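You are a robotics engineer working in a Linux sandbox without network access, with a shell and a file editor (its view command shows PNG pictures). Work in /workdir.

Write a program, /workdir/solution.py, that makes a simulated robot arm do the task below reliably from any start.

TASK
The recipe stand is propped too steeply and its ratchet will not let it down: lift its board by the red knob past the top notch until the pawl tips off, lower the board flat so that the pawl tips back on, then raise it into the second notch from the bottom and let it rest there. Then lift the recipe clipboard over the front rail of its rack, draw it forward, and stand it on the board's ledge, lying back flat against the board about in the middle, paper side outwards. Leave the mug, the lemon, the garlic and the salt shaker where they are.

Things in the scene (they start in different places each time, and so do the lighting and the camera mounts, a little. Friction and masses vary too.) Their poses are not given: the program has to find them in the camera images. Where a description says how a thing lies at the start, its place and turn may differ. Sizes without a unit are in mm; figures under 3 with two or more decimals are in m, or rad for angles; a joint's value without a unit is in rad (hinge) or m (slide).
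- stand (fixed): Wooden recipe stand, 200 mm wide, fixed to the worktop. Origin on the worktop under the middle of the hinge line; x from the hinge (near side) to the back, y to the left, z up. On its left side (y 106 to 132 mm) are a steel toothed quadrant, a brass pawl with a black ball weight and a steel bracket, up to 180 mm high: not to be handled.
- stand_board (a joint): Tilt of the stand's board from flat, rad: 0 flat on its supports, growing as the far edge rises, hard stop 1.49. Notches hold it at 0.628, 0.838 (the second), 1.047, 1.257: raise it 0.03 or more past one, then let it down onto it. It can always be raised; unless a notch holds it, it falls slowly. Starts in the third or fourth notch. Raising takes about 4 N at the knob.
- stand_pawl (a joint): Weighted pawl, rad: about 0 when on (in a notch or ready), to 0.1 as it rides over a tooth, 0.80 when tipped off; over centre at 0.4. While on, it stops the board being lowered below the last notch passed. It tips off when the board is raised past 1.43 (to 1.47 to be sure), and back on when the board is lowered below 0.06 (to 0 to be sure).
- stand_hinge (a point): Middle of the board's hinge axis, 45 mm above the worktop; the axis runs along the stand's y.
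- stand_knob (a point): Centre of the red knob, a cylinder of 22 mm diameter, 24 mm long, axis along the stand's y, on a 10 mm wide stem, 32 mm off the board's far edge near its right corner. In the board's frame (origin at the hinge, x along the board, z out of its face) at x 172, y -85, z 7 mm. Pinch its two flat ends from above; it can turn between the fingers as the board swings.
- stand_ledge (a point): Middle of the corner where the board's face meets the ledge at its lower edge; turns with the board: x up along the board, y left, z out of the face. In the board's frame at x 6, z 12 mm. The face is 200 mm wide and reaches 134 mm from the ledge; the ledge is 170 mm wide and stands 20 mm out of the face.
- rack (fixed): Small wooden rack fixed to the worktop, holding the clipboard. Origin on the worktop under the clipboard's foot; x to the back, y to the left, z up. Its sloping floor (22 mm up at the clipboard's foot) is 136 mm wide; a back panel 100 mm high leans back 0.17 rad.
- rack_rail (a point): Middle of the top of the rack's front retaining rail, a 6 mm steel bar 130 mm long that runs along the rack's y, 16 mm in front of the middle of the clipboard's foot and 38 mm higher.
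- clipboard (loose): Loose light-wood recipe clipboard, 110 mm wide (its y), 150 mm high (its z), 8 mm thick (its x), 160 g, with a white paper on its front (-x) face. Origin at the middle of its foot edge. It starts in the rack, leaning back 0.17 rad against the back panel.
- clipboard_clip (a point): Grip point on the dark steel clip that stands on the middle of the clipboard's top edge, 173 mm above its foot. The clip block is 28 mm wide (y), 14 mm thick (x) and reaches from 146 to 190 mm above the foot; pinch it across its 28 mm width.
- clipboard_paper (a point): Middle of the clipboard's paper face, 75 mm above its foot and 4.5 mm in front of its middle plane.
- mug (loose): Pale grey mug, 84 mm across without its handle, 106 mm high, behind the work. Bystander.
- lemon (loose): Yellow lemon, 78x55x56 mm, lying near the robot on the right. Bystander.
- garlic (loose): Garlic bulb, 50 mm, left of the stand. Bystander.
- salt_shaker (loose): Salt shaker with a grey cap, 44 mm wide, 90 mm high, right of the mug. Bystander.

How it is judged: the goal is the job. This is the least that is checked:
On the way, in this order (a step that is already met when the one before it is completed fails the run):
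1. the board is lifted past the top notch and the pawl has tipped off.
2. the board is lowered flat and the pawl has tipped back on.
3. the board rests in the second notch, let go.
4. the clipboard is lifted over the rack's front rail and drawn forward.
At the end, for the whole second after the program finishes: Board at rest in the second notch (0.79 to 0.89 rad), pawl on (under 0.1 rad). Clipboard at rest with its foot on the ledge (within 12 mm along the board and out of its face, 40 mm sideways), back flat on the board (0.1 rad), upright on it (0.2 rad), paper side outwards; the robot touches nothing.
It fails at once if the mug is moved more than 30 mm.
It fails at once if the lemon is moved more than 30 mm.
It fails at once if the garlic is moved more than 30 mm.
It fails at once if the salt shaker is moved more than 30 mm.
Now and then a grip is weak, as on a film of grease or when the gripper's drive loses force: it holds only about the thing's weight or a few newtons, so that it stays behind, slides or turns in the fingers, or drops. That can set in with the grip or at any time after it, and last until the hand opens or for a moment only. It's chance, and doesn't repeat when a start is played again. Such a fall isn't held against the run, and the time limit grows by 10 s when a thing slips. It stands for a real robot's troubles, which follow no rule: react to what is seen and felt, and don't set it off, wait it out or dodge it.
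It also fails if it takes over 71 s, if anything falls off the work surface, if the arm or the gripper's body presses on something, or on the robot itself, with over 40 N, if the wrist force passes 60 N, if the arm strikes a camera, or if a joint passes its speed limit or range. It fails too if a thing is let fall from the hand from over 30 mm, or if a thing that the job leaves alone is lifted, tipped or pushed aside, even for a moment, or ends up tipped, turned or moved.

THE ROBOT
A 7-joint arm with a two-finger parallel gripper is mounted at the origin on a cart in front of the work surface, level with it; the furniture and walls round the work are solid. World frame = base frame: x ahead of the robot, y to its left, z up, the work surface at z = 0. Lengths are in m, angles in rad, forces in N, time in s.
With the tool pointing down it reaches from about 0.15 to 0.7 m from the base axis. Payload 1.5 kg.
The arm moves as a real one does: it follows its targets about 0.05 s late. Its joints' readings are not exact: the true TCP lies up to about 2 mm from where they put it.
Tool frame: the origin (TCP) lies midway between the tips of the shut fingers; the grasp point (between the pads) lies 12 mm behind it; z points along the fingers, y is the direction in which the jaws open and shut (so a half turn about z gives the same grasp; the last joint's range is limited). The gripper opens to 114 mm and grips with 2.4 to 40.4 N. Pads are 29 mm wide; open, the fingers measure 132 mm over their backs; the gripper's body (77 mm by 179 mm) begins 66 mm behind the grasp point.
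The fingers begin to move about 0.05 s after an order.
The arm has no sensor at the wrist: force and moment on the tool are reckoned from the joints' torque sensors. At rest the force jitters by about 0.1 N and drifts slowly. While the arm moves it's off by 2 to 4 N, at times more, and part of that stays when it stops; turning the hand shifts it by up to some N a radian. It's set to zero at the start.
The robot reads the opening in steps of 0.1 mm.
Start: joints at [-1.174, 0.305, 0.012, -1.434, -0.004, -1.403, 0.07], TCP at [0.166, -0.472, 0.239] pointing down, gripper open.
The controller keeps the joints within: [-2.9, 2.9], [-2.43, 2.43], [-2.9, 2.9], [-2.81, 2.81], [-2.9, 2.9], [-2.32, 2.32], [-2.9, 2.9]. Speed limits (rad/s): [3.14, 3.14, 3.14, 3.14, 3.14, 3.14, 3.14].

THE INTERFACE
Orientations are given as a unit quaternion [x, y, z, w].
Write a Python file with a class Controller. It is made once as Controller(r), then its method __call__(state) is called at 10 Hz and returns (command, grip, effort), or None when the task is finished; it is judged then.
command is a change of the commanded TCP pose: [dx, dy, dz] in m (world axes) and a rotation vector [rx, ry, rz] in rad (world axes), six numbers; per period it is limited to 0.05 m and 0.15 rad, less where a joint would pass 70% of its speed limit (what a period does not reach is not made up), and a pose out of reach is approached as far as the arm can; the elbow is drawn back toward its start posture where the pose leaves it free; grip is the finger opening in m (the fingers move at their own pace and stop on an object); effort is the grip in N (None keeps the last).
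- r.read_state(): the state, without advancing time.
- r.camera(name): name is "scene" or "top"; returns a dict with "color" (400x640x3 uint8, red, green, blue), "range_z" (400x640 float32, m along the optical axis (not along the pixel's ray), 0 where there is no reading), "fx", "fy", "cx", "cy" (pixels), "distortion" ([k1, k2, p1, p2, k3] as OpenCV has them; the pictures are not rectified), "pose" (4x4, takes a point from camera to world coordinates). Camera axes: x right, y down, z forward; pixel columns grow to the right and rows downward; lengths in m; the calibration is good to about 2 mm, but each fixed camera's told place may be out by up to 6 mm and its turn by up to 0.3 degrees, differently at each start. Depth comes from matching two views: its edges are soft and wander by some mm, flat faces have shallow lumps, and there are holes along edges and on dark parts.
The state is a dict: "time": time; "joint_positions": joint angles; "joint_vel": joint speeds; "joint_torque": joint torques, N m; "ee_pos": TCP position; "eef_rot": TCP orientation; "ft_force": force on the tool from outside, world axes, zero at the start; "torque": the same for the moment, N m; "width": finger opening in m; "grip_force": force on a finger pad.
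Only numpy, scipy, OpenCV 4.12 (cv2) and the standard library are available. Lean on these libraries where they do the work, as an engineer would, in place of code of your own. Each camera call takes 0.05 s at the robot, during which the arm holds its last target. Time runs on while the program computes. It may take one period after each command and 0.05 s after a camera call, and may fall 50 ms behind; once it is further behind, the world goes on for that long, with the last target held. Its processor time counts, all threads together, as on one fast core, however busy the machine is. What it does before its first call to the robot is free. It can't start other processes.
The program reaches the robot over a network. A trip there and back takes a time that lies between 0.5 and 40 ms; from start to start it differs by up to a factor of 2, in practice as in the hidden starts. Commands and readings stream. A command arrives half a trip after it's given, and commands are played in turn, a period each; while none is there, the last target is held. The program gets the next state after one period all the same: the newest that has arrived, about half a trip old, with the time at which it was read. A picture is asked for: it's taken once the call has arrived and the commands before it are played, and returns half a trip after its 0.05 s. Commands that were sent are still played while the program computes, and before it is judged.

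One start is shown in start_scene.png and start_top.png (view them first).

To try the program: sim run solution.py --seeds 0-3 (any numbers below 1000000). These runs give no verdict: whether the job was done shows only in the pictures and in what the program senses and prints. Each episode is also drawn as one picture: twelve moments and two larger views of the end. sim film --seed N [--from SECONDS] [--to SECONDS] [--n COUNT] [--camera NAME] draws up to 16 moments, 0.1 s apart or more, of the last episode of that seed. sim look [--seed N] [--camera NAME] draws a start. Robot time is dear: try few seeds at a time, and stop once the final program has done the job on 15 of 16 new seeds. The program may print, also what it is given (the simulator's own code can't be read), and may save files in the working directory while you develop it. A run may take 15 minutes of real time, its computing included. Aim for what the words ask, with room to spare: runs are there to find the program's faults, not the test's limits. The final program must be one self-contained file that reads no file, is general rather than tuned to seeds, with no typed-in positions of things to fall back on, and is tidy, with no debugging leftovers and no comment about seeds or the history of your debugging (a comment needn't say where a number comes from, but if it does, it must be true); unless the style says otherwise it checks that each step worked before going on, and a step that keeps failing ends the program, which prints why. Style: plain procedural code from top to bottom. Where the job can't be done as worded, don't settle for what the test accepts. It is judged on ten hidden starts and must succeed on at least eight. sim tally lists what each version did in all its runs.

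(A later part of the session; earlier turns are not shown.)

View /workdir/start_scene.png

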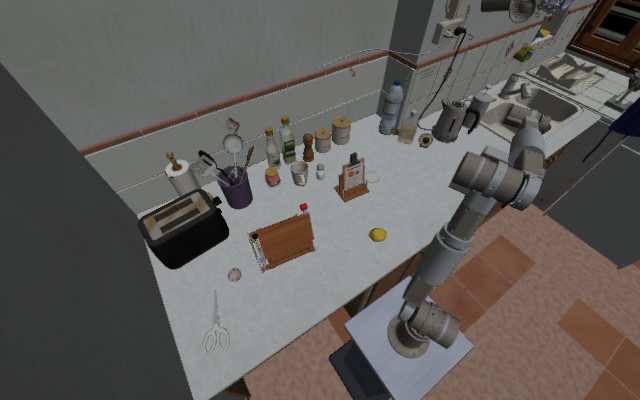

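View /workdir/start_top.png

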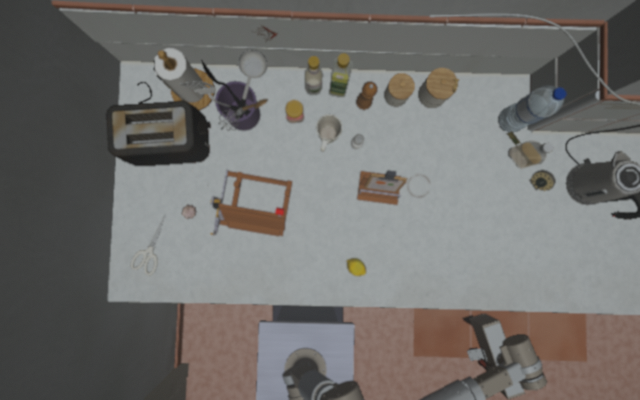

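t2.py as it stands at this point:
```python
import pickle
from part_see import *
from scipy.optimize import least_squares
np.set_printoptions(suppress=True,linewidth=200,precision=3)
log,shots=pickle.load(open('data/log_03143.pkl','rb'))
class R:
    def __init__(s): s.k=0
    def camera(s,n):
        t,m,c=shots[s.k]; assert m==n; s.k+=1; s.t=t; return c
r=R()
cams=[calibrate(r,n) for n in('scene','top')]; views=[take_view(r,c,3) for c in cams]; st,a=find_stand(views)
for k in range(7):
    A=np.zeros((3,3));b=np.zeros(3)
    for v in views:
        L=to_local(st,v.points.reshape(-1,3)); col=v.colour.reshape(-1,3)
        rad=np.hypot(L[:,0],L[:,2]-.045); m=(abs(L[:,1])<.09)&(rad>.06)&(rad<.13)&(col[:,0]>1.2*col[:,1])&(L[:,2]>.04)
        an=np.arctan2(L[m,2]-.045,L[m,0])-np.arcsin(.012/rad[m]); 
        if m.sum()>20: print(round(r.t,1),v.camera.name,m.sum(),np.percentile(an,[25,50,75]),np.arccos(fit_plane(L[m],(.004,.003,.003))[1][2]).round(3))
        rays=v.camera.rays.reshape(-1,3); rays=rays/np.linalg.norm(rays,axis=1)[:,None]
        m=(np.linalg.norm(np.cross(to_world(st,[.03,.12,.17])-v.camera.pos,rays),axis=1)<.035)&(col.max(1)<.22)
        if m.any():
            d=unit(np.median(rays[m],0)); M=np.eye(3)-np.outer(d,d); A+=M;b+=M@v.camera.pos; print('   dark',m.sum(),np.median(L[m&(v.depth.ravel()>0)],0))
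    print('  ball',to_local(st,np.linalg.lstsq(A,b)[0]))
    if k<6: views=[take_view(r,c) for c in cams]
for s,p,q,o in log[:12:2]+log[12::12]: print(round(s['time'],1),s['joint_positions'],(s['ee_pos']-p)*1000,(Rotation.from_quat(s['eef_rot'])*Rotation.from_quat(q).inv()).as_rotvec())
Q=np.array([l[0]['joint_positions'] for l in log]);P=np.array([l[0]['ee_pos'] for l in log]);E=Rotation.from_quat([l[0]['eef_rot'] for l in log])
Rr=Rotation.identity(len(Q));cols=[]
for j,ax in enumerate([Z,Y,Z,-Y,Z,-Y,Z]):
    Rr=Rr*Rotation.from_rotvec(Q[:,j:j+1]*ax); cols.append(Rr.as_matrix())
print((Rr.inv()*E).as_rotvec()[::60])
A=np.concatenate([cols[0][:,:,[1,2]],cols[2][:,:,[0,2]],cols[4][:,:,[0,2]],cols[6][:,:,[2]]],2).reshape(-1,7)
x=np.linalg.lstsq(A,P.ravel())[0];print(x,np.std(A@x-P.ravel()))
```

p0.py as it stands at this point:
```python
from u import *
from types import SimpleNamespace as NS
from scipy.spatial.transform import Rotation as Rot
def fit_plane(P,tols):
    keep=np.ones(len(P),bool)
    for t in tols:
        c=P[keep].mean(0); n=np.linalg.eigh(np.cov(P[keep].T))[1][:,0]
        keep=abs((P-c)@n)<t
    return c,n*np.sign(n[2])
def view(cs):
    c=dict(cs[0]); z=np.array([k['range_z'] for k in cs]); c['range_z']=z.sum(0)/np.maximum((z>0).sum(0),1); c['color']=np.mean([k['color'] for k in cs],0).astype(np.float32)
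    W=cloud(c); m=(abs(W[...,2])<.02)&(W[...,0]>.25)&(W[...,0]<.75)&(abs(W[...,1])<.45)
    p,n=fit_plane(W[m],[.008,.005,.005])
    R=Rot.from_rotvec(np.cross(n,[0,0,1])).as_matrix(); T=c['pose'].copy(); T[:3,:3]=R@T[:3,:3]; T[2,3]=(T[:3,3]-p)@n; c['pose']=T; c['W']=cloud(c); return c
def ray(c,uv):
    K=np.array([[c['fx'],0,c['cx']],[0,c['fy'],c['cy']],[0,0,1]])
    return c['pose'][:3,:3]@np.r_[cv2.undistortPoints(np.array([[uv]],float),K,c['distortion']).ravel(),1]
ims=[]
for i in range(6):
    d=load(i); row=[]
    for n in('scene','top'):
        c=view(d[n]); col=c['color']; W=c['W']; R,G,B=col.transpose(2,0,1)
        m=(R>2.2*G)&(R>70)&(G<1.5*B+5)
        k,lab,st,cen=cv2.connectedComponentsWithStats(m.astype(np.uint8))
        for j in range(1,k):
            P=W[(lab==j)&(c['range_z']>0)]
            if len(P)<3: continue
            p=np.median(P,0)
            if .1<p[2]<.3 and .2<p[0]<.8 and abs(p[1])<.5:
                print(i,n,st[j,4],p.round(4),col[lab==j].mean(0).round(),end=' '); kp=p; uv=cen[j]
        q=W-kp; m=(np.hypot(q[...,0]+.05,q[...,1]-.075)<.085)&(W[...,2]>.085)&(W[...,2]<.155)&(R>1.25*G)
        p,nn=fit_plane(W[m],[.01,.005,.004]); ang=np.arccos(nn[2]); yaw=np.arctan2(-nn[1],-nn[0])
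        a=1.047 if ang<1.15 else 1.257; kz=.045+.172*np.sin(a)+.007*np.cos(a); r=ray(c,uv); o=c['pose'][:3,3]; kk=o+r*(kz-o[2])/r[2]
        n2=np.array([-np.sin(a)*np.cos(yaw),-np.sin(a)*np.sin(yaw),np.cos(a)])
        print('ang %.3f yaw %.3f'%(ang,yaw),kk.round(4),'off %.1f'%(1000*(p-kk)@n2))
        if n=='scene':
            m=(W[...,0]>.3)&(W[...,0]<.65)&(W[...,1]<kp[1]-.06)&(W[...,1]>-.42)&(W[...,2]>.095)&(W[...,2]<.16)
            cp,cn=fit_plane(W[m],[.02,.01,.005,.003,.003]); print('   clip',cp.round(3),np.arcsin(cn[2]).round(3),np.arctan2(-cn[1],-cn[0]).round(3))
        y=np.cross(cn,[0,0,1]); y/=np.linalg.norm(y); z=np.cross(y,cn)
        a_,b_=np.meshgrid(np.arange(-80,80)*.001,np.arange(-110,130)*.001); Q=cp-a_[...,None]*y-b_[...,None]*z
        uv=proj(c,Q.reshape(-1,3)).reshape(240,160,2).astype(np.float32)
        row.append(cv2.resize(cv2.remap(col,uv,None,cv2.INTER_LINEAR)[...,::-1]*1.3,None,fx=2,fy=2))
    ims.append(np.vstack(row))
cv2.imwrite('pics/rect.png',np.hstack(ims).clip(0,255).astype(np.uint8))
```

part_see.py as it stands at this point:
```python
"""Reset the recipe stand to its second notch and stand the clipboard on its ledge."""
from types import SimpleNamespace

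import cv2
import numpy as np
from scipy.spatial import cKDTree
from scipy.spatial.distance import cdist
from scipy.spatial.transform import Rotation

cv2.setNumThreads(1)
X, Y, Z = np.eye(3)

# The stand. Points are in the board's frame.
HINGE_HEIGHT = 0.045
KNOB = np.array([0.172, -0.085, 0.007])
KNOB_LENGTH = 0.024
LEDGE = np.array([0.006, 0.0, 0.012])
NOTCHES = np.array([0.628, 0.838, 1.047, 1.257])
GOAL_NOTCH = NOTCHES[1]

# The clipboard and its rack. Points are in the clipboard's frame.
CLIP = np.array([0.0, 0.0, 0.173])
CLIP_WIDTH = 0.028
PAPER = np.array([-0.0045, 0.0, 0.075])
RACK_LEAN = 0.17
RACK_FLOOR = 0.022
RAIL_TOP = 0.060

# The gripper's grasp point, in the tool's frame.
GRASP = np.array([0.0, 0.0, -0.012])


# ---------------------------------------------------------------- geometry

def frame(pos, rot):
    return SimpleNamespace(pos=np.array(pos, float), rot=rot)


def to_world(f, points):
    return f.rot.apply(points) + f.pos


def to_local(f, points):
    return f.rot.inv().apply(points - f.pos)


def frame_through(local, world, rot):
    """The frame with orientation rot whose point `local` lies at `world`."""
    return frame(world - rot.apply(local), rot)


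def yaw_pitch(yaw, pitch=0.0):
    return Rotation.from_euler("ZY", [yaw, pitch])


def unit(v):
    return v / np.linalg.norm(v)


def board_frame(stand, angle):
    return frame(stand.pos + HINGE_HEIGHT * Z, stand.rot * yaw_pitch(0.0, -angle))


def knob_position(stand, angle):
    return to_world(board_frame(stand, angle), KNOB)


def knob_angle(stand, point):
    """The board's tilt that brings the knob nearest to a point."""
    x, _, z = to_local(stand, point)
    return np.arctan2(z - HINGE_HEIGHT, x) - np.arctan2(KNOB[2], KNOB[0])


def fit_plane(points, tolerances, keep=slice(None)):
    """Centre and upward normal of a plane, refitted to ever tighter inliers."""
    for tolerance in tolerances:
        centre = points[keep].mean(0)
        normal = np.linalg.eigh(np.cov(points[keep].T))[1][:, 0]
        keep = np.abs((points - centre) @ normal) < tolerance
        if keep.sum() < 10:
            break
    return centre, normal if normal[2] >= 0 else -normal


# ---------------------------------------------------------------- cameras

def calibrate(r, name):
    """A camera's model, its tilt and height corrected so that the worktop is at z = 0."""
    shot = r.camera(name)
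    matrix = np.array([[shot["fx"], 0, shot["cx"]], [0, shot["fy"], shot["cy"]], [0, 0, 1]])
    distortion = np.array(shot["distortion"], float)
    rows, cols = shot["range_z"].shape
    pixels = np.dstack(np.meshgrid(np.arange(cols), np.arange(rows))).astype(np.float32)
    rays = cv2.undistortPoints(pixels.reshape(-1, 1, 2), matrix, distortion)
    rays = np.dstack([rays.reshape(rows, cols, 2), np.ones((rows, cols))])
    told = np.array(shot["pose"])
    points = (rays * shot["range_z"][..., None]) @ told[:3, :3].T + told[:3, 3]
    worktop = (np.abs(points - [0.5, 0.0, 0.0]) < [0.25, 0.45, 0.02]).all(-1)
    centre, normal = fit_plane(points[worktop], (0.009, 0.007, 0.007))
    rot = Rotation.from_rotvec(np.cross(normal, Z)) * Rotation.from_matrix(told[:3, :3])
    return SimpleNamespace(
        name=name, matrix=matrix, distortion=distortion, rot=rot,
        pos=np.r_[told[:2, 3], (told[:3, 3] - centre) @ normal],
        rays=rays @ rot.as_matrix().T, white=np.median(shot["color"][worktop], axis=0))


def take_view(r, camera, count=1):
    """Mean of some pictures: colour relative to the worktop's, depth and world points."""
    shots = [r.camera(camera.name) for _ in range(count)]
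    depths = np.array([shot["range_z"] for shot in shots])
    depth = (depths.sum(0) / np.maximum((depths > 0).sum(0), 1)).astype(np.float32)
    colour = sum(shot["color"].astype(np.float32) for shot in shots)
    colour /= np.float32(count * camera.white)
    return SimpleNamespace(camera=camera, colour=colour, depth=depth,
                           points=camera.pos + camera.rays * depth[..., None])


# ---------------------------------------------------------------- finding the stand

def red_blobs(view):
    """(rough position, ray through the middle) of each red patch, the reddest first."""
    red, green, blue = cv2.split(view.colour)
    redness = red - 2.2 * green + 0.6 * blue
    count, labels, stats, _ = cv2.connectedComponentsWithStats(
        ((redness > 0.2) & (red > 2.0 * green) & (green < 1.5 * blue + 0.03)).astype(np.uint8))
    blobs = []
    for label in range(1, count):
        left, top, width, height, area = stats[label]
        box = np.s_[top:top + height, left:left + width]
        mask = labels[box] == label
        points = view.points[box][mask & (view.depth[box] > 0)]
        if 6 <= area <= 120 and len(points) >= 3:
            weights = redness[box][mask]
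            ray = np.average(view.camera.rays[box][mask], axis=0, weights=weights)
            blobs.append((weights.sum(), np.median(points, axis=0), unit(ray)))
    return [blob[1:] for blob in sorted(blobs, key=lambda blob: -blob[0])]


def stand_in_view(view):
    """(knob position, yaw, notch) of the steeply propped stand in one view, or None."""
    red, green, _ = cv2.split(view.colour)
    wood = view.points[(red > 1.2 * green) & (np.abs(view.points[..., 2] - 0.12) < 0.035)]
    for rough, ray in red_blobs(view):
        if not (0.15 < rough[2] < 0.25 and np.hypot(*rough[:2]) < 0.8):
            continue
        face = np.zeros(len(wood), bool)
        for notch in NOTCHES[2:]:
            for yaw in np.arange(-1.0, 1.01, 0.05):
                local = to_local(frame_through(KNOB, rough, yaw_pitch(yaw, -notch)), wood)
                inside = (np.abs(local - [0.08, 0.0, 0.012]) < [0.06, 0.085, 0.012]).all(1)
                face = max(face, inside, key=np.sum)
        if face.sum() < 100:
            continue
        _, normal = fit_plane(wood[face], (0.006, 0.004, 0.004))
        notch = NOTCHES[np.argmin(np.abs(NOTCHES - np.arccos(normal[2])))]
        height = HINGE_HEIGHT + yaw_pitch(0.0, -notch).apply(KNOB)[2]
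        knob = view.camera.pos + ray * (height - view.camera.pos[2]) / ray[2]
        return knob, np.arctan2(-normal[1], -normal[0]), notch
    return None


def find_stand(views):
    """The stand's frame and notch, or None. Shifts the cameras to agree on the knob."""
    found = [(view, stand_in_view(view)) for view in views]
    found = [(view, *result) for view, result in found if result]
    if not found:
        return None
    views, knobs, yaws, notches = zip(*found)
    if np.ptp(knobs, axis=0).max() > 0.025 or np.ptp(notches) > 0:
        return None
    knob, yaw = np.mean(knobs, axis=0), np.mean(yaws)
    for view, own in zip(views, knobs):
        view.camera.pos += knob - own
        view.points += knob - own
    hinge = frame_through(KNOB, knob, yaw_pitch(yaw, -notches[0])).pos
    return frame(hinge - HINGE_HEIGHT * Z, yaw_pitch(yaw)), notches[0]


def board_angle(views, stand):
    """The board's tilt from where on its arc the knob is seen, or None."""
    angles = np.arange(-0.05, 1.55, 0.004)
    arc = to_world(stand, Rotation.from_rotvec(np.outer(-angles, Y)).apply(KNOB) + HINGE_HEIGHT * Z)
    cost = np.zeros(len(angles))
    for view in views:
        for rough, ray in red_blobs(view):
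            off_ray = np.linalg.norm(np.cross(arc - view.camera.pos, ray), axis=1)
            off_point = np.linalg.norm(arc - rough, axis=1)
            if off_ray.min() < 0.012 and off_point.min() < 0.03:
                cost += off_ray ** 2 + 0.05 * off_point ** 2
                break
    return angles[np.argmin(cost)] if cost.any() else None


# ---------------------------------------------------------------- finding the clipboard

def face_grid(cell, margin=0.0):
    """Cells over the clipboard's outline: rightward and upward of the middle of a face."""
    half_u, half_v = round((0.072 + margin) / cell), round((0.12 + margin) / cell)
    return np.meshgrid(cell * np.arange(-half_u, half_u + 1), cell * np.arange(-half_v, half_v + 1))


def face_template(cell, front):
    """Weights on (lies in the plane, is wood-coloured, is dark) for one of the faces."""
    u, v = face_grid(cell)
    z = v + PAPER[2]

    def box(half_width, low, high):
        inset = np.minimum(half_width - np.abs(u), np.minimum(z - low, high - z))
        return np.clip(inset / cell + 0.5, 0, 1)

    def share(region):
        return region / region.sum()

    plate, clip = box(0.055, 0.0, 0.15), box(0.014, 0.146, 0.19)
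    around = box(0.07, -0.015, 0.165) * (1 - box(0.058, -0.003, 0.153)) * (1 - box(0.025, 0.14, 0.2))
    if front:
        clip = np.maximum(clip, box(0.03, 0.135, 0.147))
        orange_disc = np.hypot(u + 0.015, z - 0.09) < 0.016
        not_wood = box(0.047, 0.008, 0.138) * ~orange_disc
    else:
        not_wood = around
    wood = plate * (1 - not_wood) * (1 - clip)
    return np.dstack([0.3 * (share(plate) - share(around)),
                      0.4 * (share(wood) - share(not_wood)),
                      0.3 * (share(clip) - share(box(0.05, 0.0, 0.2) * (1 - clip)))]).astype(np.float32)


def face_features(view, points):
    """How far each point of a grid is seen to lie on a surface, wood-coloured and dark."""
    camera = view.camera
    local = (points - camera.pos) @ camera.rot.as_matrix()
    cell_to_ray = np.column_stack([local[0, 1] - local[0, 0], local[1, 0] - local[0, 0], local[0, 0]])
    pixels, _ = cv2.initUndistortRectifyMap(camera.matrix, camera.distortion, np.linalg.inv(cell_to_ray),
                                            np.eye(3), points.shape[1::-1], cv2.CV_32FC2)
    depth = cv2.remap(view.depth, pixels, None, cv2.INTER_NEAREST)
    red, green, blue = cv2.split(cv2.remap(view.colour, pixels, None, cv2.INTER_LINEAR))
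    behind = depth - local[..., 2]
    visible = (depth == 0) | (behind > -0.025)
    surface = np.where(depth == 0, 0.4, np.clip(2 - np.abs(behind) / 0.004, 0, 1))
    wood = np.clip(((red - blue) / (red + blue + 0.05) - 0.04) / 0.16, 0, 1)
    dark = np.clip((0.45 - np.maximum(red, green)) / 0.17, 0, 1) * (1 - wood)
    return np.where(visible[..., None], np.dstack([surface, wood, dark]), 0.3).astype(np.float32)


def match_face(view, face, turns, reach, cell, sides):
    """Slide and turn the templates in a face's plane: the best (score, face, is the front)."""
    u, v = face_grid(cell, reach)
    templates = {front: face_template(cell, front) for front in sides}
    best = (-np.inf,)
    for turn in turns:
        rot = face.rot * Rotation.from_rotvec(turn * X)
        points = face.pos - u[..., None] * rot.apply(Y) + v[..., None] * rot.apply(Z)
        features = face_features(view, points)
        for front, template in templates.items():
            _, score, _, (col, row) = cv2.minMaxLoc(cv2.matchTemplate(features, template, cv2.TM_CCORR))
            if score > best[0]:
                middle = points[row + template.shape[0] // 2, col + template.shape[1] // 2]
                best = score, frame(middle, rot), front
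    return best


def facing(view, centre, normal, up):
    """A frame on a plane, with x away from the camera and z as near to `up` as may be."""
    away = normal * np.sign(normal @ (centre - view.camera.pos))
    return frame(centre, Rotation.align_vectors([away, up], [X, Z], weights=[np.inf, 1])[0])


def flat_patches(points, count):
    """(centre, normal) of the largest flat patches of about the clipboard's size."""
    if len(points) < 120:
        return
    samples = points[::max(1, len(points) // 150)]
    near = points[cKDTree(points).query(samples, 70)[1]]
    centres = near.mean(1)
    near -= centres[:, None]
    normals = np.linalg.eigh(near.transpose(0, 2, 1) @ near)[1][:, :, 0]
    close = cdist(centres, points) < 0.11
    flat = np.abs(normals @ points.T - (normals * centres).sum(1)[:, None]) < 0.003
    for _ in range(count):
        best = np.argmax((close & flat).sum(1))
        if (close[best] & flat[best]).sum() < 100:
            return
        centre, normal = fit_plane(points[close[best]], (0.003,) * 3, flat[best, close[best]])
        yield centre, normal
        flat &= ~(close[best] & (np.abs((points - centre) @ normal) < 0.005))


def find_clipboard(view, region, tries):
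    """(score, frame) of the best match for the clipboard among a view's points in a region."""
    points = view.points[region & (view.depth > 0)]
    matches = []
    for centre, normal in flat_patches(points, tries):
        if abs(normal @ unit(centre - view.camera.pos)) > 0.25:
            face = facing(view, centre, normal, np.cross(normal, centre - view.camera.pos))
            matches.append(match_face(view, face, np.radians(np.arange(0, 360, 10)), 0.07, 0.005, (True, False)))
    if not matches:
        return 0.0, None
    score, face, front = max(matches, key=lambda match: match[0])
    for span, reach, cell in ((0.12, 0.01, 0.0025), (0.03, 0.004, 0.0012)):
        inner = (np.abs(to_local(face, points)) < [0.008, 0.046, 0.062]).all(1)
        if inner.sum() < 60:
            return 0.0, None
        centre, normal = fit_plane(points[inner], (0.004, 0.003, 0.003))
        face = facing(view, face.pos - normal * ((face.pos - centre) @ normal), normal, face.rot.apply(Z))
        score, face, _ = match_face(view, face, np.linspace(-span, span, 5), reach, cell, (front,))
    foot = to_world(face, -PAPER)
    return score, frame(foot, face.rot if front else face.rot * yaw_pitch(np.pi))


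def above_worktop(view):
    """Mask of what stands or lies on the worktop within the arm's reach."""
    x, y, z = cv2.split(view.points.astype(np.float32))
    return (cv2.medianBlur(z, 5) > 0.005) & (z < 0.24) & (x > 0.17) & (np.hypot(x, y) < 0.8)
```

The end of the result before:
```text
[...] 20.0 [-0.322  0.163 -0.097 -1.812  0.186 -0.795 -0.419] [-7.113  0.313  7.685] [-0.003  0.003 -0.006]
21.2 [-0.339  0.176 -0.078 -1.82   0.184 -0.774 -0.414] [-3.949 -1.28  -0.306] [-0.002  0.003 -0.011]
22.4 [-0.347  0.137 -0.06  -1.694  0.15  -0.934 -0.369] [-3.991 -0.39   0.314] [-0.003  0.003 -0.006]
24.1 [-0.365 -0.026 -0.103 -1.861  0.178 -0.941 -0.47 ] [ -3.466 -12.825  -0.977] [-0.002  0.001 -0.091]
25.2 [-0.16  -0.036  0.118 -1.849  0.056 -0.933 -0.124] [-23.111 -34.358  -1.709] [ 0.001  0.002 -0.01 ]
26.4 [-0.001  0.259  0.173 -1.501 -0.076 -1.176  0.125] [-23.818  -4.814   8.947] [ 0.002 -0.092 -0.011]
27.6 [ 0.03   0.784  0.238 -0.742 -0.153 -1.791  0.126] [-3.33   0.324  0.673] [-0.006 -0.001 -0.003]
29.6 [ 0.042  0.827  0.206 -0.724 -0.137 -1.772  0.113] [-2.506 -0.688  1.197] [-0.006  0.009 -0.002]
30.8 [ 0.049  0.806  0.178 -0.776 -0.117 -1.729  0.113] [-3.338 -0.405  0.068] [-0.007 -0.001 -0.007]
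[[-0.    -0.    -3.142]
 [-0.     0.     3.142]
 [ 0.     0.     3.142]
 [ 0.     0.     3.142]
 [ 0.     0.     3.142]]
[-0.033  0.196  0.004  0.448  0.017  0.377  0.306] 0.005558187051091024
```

```bash
cd /workdir; cat > t3.py <<'E'
exec(open('t2.py').read().split('for k in range(7)')[0])
ims=[]
for tt in (22.6,27.6,31.6):
    r.k=[i for i,s in enumerate(shots) if s[0]>tt and s[1]=='scene'][0]
    v=take_view(r,cams[0],2); s,f=find_clipboard(v,above_worktop(v),6); print(s,f.pos,to_local(board_frame(st,.838),f.pos))
    u,w=np.meshgrid(np.arange(-300,300)*.00025,np.arange(800,-80,-1)*.00025)
    P=to_world(f,np.c_[np.full(u.size,-.0045),-u.ravel(),w.ravel()]); c=cams[0]
    px=cv2.projectPoints(to_local(c,P),np.zeros(3),np.zeros(3),c.matrix,c.distortion)[0].reshape(*u.shape,2).astype(np.float32)
    im=(cv2.remap(v.colour,px,None,cv2.INTER_CUBIC)[...,::-1]*230).clip(0,255).astype(np.uint8).copy()
    for hw,lo,hi in((55,0,150),(47,8,138),(14,146,190),(30,135,147)): cv2.rectangle(im,(300-4*hw,800-4*hi),(300+4*hw,800-4*lo),(255,0,0),1)
    cv2.circle(im,(240,440),64,(255,0,0));ims.append(im)
cv2.imwrite('pics/rect.png',np.hstack(ims))
E
python3 t3.py
```

View /workdir/pics/rect.png

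```text
0.7194607257843018 [ 0.462 -0.201  0.081] [-0.037 -0.231  0.095]
0.8468551635742188 [0.529 0.039 0.089] [0.025 0.004 0.039]
0.7967346906661987 [0.529 0.038 0.061] [0.004 0.003 0.019]
```

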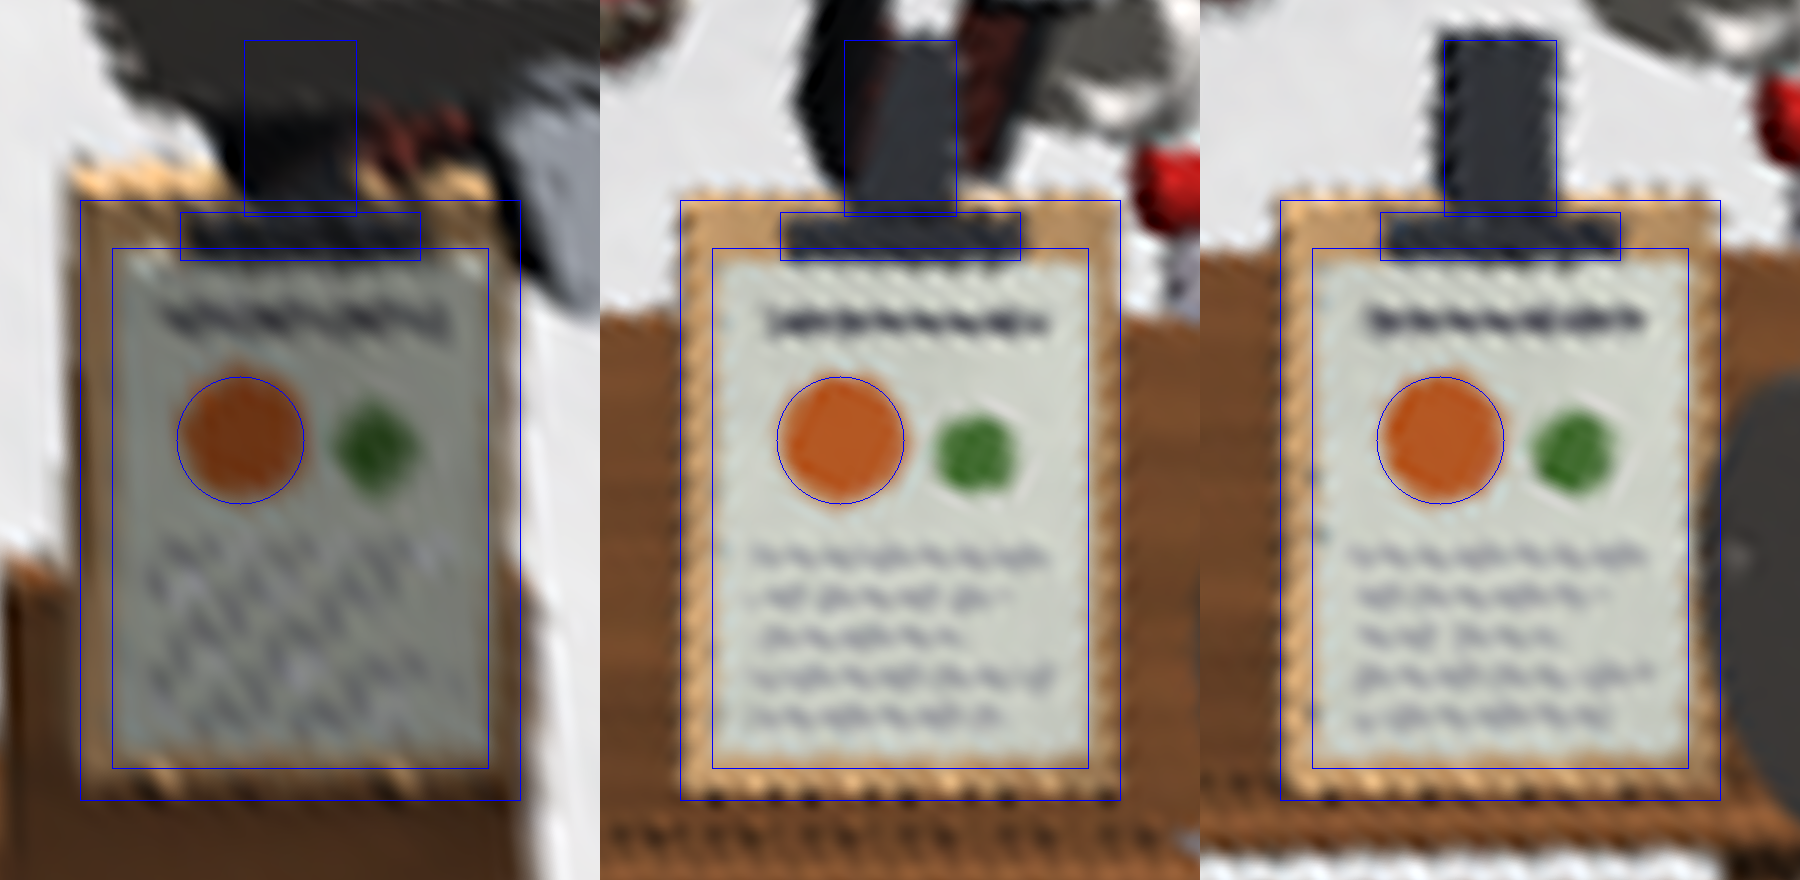

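```bash
cd /workdir; python3 - <<'E'
s=open('part_see.py').read()
s=s.replace("box(0.03, 0.135, 0.147)","box(0.03, 0.132, 0.146)").replace("z - 0.09) < 0.016","z - 0.0885) < 0.0165").replace("box(0.047, 0.008, 0.138)","box(0.046, 0.01, 0.133)")
a=s.index("def board_angle"); b=s.index("# ---------------------------------------------------------------- finding the clipboard")
s=s[:a]+'''def board_angle(views, stand):
    """The board's tilt from the wood seen round the hinge."""
    angles = []
    for view in views:
        x, y, z = to_local(board_frame(stand, 0.0), wood_points(view)).T
        radius = np.hypot(x, z)
        face = (np.abs(y) < 0.09) & (np.abs(radius - 0.095) < 0.035) & (x > -0.01) & (z > -0.005)
        angles.extend(np.arctan2(z[face], x[face]) - np.arcsin(LEDGE[2] / radius[face]))
    if len(angles) < 50:
        raise GiveUp("the stand's board cannot be seen")
    return np.median(angles)


def pawl_is_off(views, stand):
    """Whether the pawl's black ball is seen at its tipped-off place."""
    evidence = 0.0
    for view in views:
        camera = view.camera
        local = to_local(camera, to_world(stand, [BALL_ON, BALL_OFF]))
        pixels = cv2.projectPoints(local, np.zeros(3), np.zeros(3), camera.matrix, camera.distortion)[0]
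        depths = [view.depth[round(row), round(col)] for col, row in pixels[:, 0]]
        if not any(0 < seen < expected - 0.05 for seen, expected in zip(depths, local[:, 2])):
            on, off = (cv2.getRectSubPix(view.colour, (3, 3), tuple(pixel)).max(2).mean()
                       for pixel in pixels[:, 0])
            evidence += on - off
    return evidence > 0


def look_at_stand(r, cameras, stand):
    """(tilt of the board, whether the pawl is off)."""
    views = [take_view(r, camera) for camera in cameras]
    return board_angle(views, stand), pawl_is_off(views, stand)


'''+s[b:]
s=s.replace('''    red, green, _ = cv2.split(view.colour)
    wood = view.points[(red > 1.2 * green) & (np.abs(view.points[..., 2] - 0.12) < 0.035)]
''','''    wood = wood_points(view)
    wood = wood[np.abs(wood[:, 2] - 0.12) < 0.035]
''').replace('''def stand_in_view''','''def wood_points(view):
    return view.points[(view.colour[..., 0] > 1.2 * view.colour[..., 1]) & (view.depth > 0)]


def stand_in_view''')
a=s.index("def knob_angle"); b=s.index("def fit_plane"); s=s[:a]+s[b:]
s=s.replace('''GOAL_NOTCH = NOTCHES[1]
''','''GOAL_NOTCH = NOTCHES[1]
PAWL_OFF_ANGLE = 1.47

# The pawl's ball in the stand's frame, as measured in the cameras' pictures.
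BALL_ON = np.array([0.033, 0.110, 0.161])
BALL_OFF = np.array([0.060, 0.110, 0.159])
''').replace('''# The gripper's grasp point, in the tool's frame.
GRASP = np.array([0.0, 0.0, -0.012])
''','''# The hand.
GRASP = np.array([0.0, 0.0, -0.012])
OPENING = 0.06
KNOB_EFFORT = 22.0
CLIP_EFFORT = 40.0
PIVOT_EFFORT = 5.0      # holds the clipboard but lets it turn between the fingers
CLIP_TILT = 0.43        # forward tilt at the clip, so that the hand ends nearly upright at the stand
TRAVEL_HEIGHT = 0.26    # fingertips clear of the knob and the clip

MATCH_SCORE = 0.58
ATTEMPTS = 4


class GiveUp(Exception):
    """The job cannot go on."""


class Retry(Exception):
    """A step did not work: let go, look again and repeat it."""
''').replace('''def frame_through''','''def compose(a, b):
    return frame(to_world(a, b.pos), a.rot * b.rot)


def relative(a, b):
    """Frame b as seen from frame a."""
    return frame(to_local(a, b.pos), a.rot.inv() * b.rot)


def shifted(f, shift):
    return frame(f.pos + shift, f.rot)


def at_height(f, height):
    return frame([*f.pos[:2], height], f.rot)


def frame_through''').replace('''def unit(v)''','''def heading(rot):
    """Turn about the vertical, read from the y axis so that it holds at any pitch."""
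    left = rot.apply(Y)
    return np.arctan2(-left[0], left[1])


def lean(rot):
    """How far the z axis leans back from the vertical, about the y axis."""
    return np.arctan2(-rot.apply(X)[2], rot.apply(Z)[2])


def hand_rot(rot, tilt):
    """Jaws along a frame's y, fingers pointing down its z and tilted toward its x."""
    return rot * yaw_pitch(0.0, -tilt) * Rotation.from_rotvec(np.pi * X)


def unit(v)''').replace("import Rotation","import Rotation, Slerp")
s+='''

def look_near(r, camera, expected):
    """The clipboard's frame if it is seen about where it is expected, else None."""
    view = take_view(r, camera, 2)
    region = np.linalg.norm(view.points - to_world(expected, PAPER), axis=-1) < 0.11
    score, clipboard = find_clipboard(view, region, 2)
    return clipboard if score > MATCH_SCORE else None


def search_worktop(views):
    """The clipboard's frame wherever it is on the worktop, or None."""
    for view in views:
        score, clipboard = find_clipboard(view, above_worktop(view), 7)
        if score > MATCH_SCORE:
            return clipboard
    return None


# ---------------------------------------------------------------- moving the arm
# These are generators: each yield is one period's command.

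def read_pose(arm):
    return frame(arm.state["ee_pos"], Rotation.from_quat(arm.state["eef_rot"]))


def read_force(arm):
    return arm.state["ft_force"] - arm.force_zero


def give_way(force, slack):
    """One period's shift that yields to the part of a force beyond the slack."""
    size = np.linalg.norm(force)
    return force * min(0.0001 * max(size - slack, 0.0), 0.002) / max(size, 1e-6)


def step(arm, pose):
    command = np.r_[pose.pos - arm.target.pos, (pose.rot * arm.target.rot.inv()).as_rotvec()]
    arm.target = pose
    yield command, arm.grip, arm.effort
    if arm.held_width and arm.state["width"] < arm.held_width - 0.005:
        raise Retry("it slipped out of the fingers")


def wait(arm, periods):
    for _ in range(periods):
        yield from step(arm, arm.target)


def eased(duration):
    """Shares of a way, one a period, that start and end gently."""
    periods = int(10 * duration) + 3
    return (1 - np.cos(np.linspace(0, np.pi, periods + 1)[1:])) / 2


def move(arm, poses, speed=0.25, soft=False):
    """Go through the poses at a mean speed; a soft move yields to what it touches."""
    poses = [arm.target, *poses]
    legs = [relative(a, b) for a, b in zip(poses, poses[1:])]
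    times = np.cumsum([0.0] + [max(np.linalg.norm(leg.pos) / speed, leg.rot.magnitude() / 0.8, 1e-3)
                               for leg in legs])
    turning = Slerp(times, Rotation.concatenate([pose.rot for pose in poses]))
    places = np.array([pose.pos for pose in poses])
    yielded = np.zeros(3)
    force_limit = 20.0 + np.linalg.norm(read_force(arm))
    for time in times[-1] * eased(times[-1]):
        if soft:
            yielded += give_way(read_force(arm), 3.0)
        if np.linalg.norm(read_force(arm)) > force_limit:
            yield from step(arm, read_pose(arm))
            raise Retry("the hand met something on its way")
        place = [np.interp(time, times, axis) for axis in places.T]
        yield from step(arm, frame(place + yielded, turning(time)))


def arrive(arm):
    """Come to rest in free space, make up what the arm fell short by and zero the force."""
    yield from wait(arm, 3)
    goal, arm.target = arm.target, read_pose(arm)
    arm.force_zero = np.array(arm.state["ft_force"])
    yield from move(arm, [goal], 0.1)


def travel(arm, pose):
    """Take the empty hand over everything to a pose."""
    via = [at_height(f, max(f.pos[2], TRAVEL_HEIGHT)) for f in (arm.target, pose)]
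    yield from move(arm, [*via, pose])
    yield from arrive(arm)


def relax(arm, periods):
    """Ease off what the hand presses on."""
    for _ in range(periods):
        yield from step(arm, shifted(arm.target, give_way(read_force(arm), 2.0)))


def pinch(arm, pose, width, effort):
    """Move in to a pose and close the fingers on a thing of the given width."""
    yield from move(arm, [pose], 0.08, soft=True)
    arm.grip, arm.effort = 0.0, min(effort, 10.0)
    yield from wait(arm, 5)
    arm.effort = effort
    yield from relax(arm, 3)
    if abs(arm.state["width"] - width) > 0.004:
        raise Retry(f"the fingers closed to {1000 * arm.state['width']:.0f} mm")
    arm.held_width = width


def backed_off(pose, distance=0.06):
    return frame(to_world(pose, -distance * Z), pose.rot)


def let_go(arm):
    """Open the hand and draw it back along the fingers."""
    arm.held_width = None
    yield from relax(arm, 4)
    arm.grip, arm.effort = OPENING, KNOB_EFFORT
    yield from wait(arm, 5)
    yield from move(arm, [backed_off(arm.target)], 0.15)


# ---------------------------------------------------------------- setting the board

def swing(arm, stand, start, end, rate=0.5):
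    """Carry the held knob round the hinge, yielding across the arc, until the end or a stop."""
    angle = start
    for share in eased(abs(end - start) / rate):
        tangent = np.sign(end - start) * board_frame(stand, angle).rot.apply(Z)
        force = read_force(arm)
        if force @ tangent < -14.0:
            yield from step(arm, frame(read_pose(arm).pos, arm.target.rot))
            break
        previous, angle = angle, start + share * (end - start)
        shift = knob_position(stand, angle) - knob_position(stand, previous)
        yield from step(arm, shifted(arm.target, shift + give_way(force - (force @ tangent) * tangent, 3.5)))
    yield from wait(arm, 2)


def tip_pawl(r, arm, cameras, stand, angle, off):
    """Swing the board to the end of its travel that tips the pawl off, or on. Returns its tilt."""
    end = PAWL_OFF_ANGLE if off else 0.0
    yield from swing(arm, stand, angle, end)
    for _ in range(3):
        angle, pawl_off = look_at_stand(r, cameras, stand)
        if pawl_off == off and abs(angle - end) < 0.06:
            return end
        yield from swing(arm, stand, angle, end + (0.01 if off else -0.01), 0.2)
    raise Retry("the pawl did not tip " + ("off" if off else "back on"))


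def work_ratchet(r, arm, cameras, stand, angle, pawl_off):
    """Take the knob and do what remains of: lift, lower flat, raise into the notch."""
    grasp = frame_through(GRASP, knob_position(stand, angle), hand_rot(stand.rot, 0.15))
    yield from travel(arm, backed_off(grasp))
    yield from pinch(arm, grasp, KNOB_LENGTH, KNOB_EFFORT)
    if angle > GOAL_NOTCH + 0.1 and not pawl_off:
        angle = yield from tip_pawl(r, arm, cameras, stand, angle, off=True)
        pawl_off = True
    if pawl_off:
        angle = yield from tip_pawl(r, arm, cameras, stand, angle, off=False)
    for _ in range(2):
        yield from swing(arm, stand, angle, GOAL_NOTCH + 0.1)
        angle, _ = look_at_stand(r, cameras, stand)
        if angle > GOAL_NOTCH + 0.05:
            yield from swing(arm, stand, angle, GOAL_NOTCH + 0.005, 0.15)
            return
    raise Retry("the board did not rise past the second notch")


def resting_board(r, arm, cameras, stand):
    """(tilt, whether the pawl is off) once the free board lies flat or in a notch."""
    rests = np.r_[0.0, NOTCHES]
    angle, _ = look_at_stand(r, cameras, stand)
    for _ in range(15):
        yield from wait(arm, 3)
        previous = angle
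        angle, pawl_off = look_at_stand(r, cameras, stand)
        rest = rests[np.argmin(np.abs(rests - angle))]
        if abs(angle - previous) < 0.015 and abs(angle - rest) < 0.05:
            return rest, pawl_off
    raise GiveUp("the board does not come to rest")


def set_board(r, arm, cameras, stand, angle):
    pawl_off = False
    for _ in range(ATTEMPTS):
        try:
            yield from work_ratchet(r, arm, cameras, stand, angle, pawl_off)
        except Retry as trouble:
            print(f"{arm.state['time']:.1f} s, knob: {trouble}")
        yield from let_go(arm)
        angle, pawl_off = yield from resting_board(r, arm, cameras, stand)
        if angle == GOAL_NOTCH and not pawl_off:
            return
    raise GiveUp("the board could not be set in the second notch")


# ---------------------------------------------------------------- moving the clipboard

def on_ledge(stand, along, out, tilt):
    """The clipboard's frame at a lean, its foot this far up and out from its seat."""
    foot = to_world(board_frame(stand, GOAL_NOTCH), LEDGE + [along, 0.0, 0.004 + out])
    return frame(foot, stand.rot * yaw_pitch(0.0, tilt))


def is_seated(stand, clipboard):
    error = relative(on_ledge(stand, 0.0, 0.0, SEATED_LEAN), clipboard)
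    return (np.abs(error.pos) < [0.008, 0.025, 0.008]).all() and error.rot.magnitude() < 0.08


def is_in_rack(rack, clipboard):
    return (np.abs(to_local(rack, clipboard.pos) - RACK_FLOOR * Z) < [0.02, 0.06, 0.012]).all()


def as_racked(clipboard):
    """A seen frame, given the lean and height that the rack is known to hold it at."""
    rot = yaw_pitch(heading(clipboard.rot), RACK_LEAN)
    return at_height(frame_through(PAPER, to_world(clipboard, PAPER), rot), RACK_FLOOR)


def plan_grasp(clipboard, views):
    """A pose for pinching the clip of a clipboard that lies anyhow, with room for the hand."""
    if abs(clipboard.rot.apply(Y)[2]) > 0.75:
        raise GiveUp("the clipboard lies on its side, where its clip cannot be pinched")
    points = np.vstack([view.points[above_worktop(view) & (view.points[..., 2] > 0.02)] for view in views])
    options = []
    for tilt in (0.0, 0.2, -0.2, 0.4, -0.4, 0.6):
        grasp = frame_through(GRASP, to_world(clipboard, CLIP), hand_rot(clipboard.rot, lean(clipboard.rot) + tilt))
        lowest = grasp.pos[2] - np.abs(grasp.rot.as_matrix()[2, :2]) @ [0.0145, OPENING / 2]
        grasp = shifted(grasp, max(0.003 - lowest, 0.0) * Z)
        body = (np.abs(to_local(grasp, points) + 0.17 * Z) < [0.045, 0.096, 0.1]).all(1)
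        options.append((max(body.sum(), 3), grasp))
    blocked, grasp = min(options, key=lambda option: option[0])
    if blocked > 25:
        raise GiveUp("there is no room for the hand at the clipboard's clip")
    return grasp


def stand_up(arm, clipboard, views):
    """Pinch a fallen clipboard lightly and raise it on its foot. Returns its new frame."""
    grasp = plan_grasp(clipboard, views)
    yield from travel(arm, backed_off(grasp))
    yield from pinch(arm, grasp, CLIP_WIDTH, PIVOT_EFFORT)
    upright = frame(clipboard.pos, yaw_pitch(heading(clipboard.rot), RACK_LEAN))
    pivot = to_local(grasp, to_world(clipboard, CLIP))
    shares = np.linspace(0.1, 1.0, 10)
    clip_rots = Slerp([0, 1], Rotation.concatenate([clipboard.rot, upright.rot]))(shares)
    hand_rots = Slerp([0, 1], Rotation.concatenate([grasp.rot, hand_rot(upright.rot, RACK_LEAN + CLIP_TILT)]))(shares)
    clips = clipboard.pos + clip_rots.apply(CLIP)
    yield from move(arm, [frame_through(pivot, clip, rot) for clip, rot in zip(clips, hand_rots)], 0.13, soft=True)
    arm.effort = CLIP_EFFORT
    yield from wait(arm, 3)
    return upright


def carry(arm, hold, frames, speed, soft=False):
    """Move the clipboard through frames; hold is the hand's pose in the clipboard's frame."""
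    yield from move(arm, [compose(f, hold) for f in frames], speed, soft)


def take_from_rack(r, arm, cameras, stand, rack, clipboard, hold):
    """Lift the held clipboard over the rail, draw it forward and bring it before the stand."""
    lifted = shifted(clipboard, clipboard.rot.apply([-0.003, 0.0, RAIL_TOP + 0.03 - RACK_FLOOR]))
    yield from carry(arm, hold, [lifted], 0.09)
    yield from wait(arm, 2)
    seen = look_near(r, cameras[0], lifted)
    if seen and seen.pos[2] < lifted.pos[2] - 0.008:
        lowered = shifted(lifted, -clipboard.rot.apply(Z) * max(seen.pos[2] - RACK_FLOOR - 0.002, 0.0))
        yield from carry(arm, hold, [lowered], 0.07, soft=True)
        raise Retry("it slid in the fingers, so it was put back")
    drawn = shifted(lifted, rack.rot.apply(-0.08 * X))
    x, y, z = to_local(stand, drawn.pos)
    rot = stand.rot * yaw_pitch(0.0, RACK_LEAN)
    corners = [frame(to_world(stand, [min(x, -0.055), side, z]), rot) for side in (max(y, -0.2), 0.0)]
    yield from carry(arm, hold, [drawn, *corners], 0.18)


def seat(r, arm, cameras, stand, hold):
    """Lower the held clipboard's foot onto the ledge and lean it back against the board."""
    hover = on_ledge(stand, 0.02, 0.03, RACK_LEAN)
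    yield from carry(arm, hold, [hover], 0.12)
    yield from arrive(arm)
    seen = look_near(r, cameras[0], hover)
    if seen:
        hold = relative(seen, arm.target)
    yield from carry(arm, hold, [on_ledge(stand, 0.006, 0.006, RACK_LEAN + 0.1)], 0.05, soft=True)
    yield from carry(arm, hold, [on_ledge(stand, 0.006, 0.006, tilt)
                                 for tilt in np.linspace(RACK_LEAN + 0.1, SEATED_LEAN, 6)[1:]], 0.07, soft=True)
    yield from carry(arm, hold, [on_ledge(stand, 0.001, 0.002, SEATED_LEAN)], 0.02, soft=True)


def fetch_and_seat(r, arm, cameras, stand, rack, clipboard, views):
    """One try at bringing the clipboard from where it is seen onto the ledge."""
    racked = is_in_rack(rack, clipboard)
    if racked and relative(as_racked(clipboard), clipboard).rot.magnitude() < 0.07:
        clipboard = as_racked(clipboard)
        grasp = frame_through(GRASP, to_world(clipboard, CLIP), hand_rot(clipboard.rot, RACK_LEAN + CLIP_TILT))
        yield from travel(arm, backed_off(grasp))
        yield from pinch(arm, grasp, CLIP_WIDTH, CLIP_EFFORT)
    else:
        clipboard = yield from stand_up(arm, clipboard, views)
    hold = relative(clipboard, arm.target)
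    if racked:
        yield from take_from_rack(r, arm, cameras, stand, rack, clipboard, hold)
    else:
        ends = clipboard, on_ledge(stand, 0.02, 0.03, RACK_LEAN)
        yield from carry(arm, hold, [at_height(f, 0.21) for f in ends], 0.18)
    yield from seat(r, arm, cameras, stand, hold)


def place_clipboard(r, arm, cameras, stand, clipboard, views):
    rack = frame([*as_racked(clipboard).pos[:2], 0.0], yaw_pitch(heading(clipboard.rot)))
    for _ in range(ATTEMPTS):
        try:
            yield from fetch_and_seat(r, arm, cameras, stand, rack, clipboard, views)
        except Retry as trouble:
            print(f"{arm.state['time']:.1f} s, clipboard: {trouble}")
        yield from let_go(arm)
        yield from wait(arm, 2)
        views = [take_view(r, camera, 2) for camera in cameras]
        clipboard = search_worktop(views)
        if clipboard is None:
            yield from travel(arm, arm.home)
            views = [take_view(r, camera, 3) for camera in cameras]
            clipboard = search_worktop(views)
        if clipboard is None:
            raise GiveUp("the clipboard was lost from sight")
        if is_seated(stand, clipboard):
            return
    raise GiveUp("the clipboard could not be stood on the ledge")


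# ---------------------------------------------------------------- the job

def job(r, arm):
    cameras = [calibrate(r, "scene"), calibrate(r, "top")]
    for _ in range(ATTEMPTS):
        views = [take_view(r, camera, 3) for camera in cameras]
        found, clipboard = find_stand(views), search_worktop(views)
        if found and clipboard:
            break
    else:
        raise GiveUp("the clipboard was not found" if found else "the stand was not found")
    stand, notch = found
    yield from set_board(r, arm, cameras, stand, notch)
    yield from place_clipboard(r, arm, cameras, stand, clipboard, views)
    print("Done: the board rests in the second notch with the clipboard on its ledge.")


class Controller:
    def __init__(self, r):
        self.arm = SimpleNamespace(state=r.read_state(), grip=OPENING, effort=KNOB_EFFORT,
                                   held_width=None, force_zero=np.zeros(3))
        self.arm.home = self.arm.target = read_pose(self.arm)
        self.steps = job(r, self.arm)

    def __call__(self, state):
        self.arm.state = state
        try:
            return next(self.steps, None)
        except (GiveUp, Retry) as reason:
            print(f"Stopped at {state['time']:.1f} s: {reason}")
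            return None
'''
s=s.replace("RAIL_TOP = 0.060\n","RAIL_TOP = 0.060\nSEATED_LEAN = np.pi / 2 - GOAL_NOTCH\n")
open('solution.py','w').write(s)
E
cat >> part_log.py <<'E'
def _fmt(x):
    if isinstance(x, tuple): return ' '.join(_fmt(y) for y in x)
    if isinstance(x, SimpleNamespace): return '%s h%.3f l%.3f r%.3f' % ((x.pos*1000).round(1), heading(x.rot), lean(x.rot), x.rot.apply(Y)[2])
    return '%.3f' % x if isinstance(x, float) else str(x)
def _trace(name):
    f = globals()[name]
    def g(*a, **k):
        o = f(*a, **k)
        extra = _fmt(relative(a[2], o)) if name == 'look_near' and o else _fmt(relative(on_ledge(a[0],0,0,SEATED_LEAN), a[1])) if name == 'is_seated' else _fmt(o)
        print(name, extra); return o
    globals()[name] = g
for _n in ('find_stand', 'look_at_stand', 'find_clipboard', 'look_near', 'is_seated'): _trace(_n)
E
cat solution.py part_log.py > dbg.py; time sim run dbg.py --seeds 0-2
```

```text
seed 0: stopped at 0.77 s: the program stopped with an error, or used up its computing time (0.77 s, 0.12 s of it while the program computed)
  peaks (forces smoothed over 0.04 s; joint_speed as a share of its limit): {'wrist_N': 0.02, 'joint_speed': 0.0}
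  printed:
    Traceback (most recent call last):
      File "/workdir/dbg.py", line 767, in __call__
        s.log.append((st, s.arm.pos.copy(), s.arm.rot.as_quat(), out))
                          ^^^^^^^^^
    AttributeError: 'types.SimpleNamespace' object has no attribute 'pos'
    find_stand [487.7  15.9   0. ] h-0.253 l-0.000 r0.000 1.257
    find_clipboard 0.693 [ 560.3 -337.5   22.7] h0.050 l0.195 r-0.005
seed 1: stopped at 0.79 s: the program stopped with an error, or used up its computing time (0.79 s, 0.12 s of it while the program computed)
  peaks (forces smoothed over 0.04 s; joint_speed as a share of its limit): {'wrist_N': 0.02, 'joint_speed': 0.0}
  printed:
    Traceback (most recent call last):
      File "/workdir/dbg.py", line 767, in __call__
        s.log.append((st, s.arm.pos.copy(), s.arm.rot.as_quat(), out))
                          ^^^^^^^^^
    AttributeError: 'types.SimpleNamespace' object has no attribute 'pos'
    find_stand [465.4 137.6  -0. ] h0.213 l-0.000 r0.000 1.047
    find_clipboard 0.708 [ 557.9 -256.8   20.3] h-0.021 l0.177 r-0.016
seed 2: stopped at 0.78 s: the program stopped with an error, or used up its computing time (0.78 s, 0.1 s of it while the program computed)
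  peaks (forces smoothed over 0.04 s; joint_speed as a share of its limit): {'wrist_N': 0.02, 'joint_speed': 0.0}
  printed:
    Traceback (most recent call last):
      File "/workdir/dbg.py", line 767, in __call__
        s.log.append((st, s.arm.pos.copy(), s.arm.rot.as_quat(), out))
                          ^^^^^^^^^
    AttributeError: 'types.SimpleNamespace' object has no attribute 'pos'
    find_stand [469.4 154.7  -0. ] h-0.219 l-0.000 r0.000 1.047
    find_clipboard 0.796 [ 584.1 -339.7   20.3] h-0.156 l0.174 r-0.007
3 run

real	0m5.557s
user	0m0.025s
sys	0m0.000s
```

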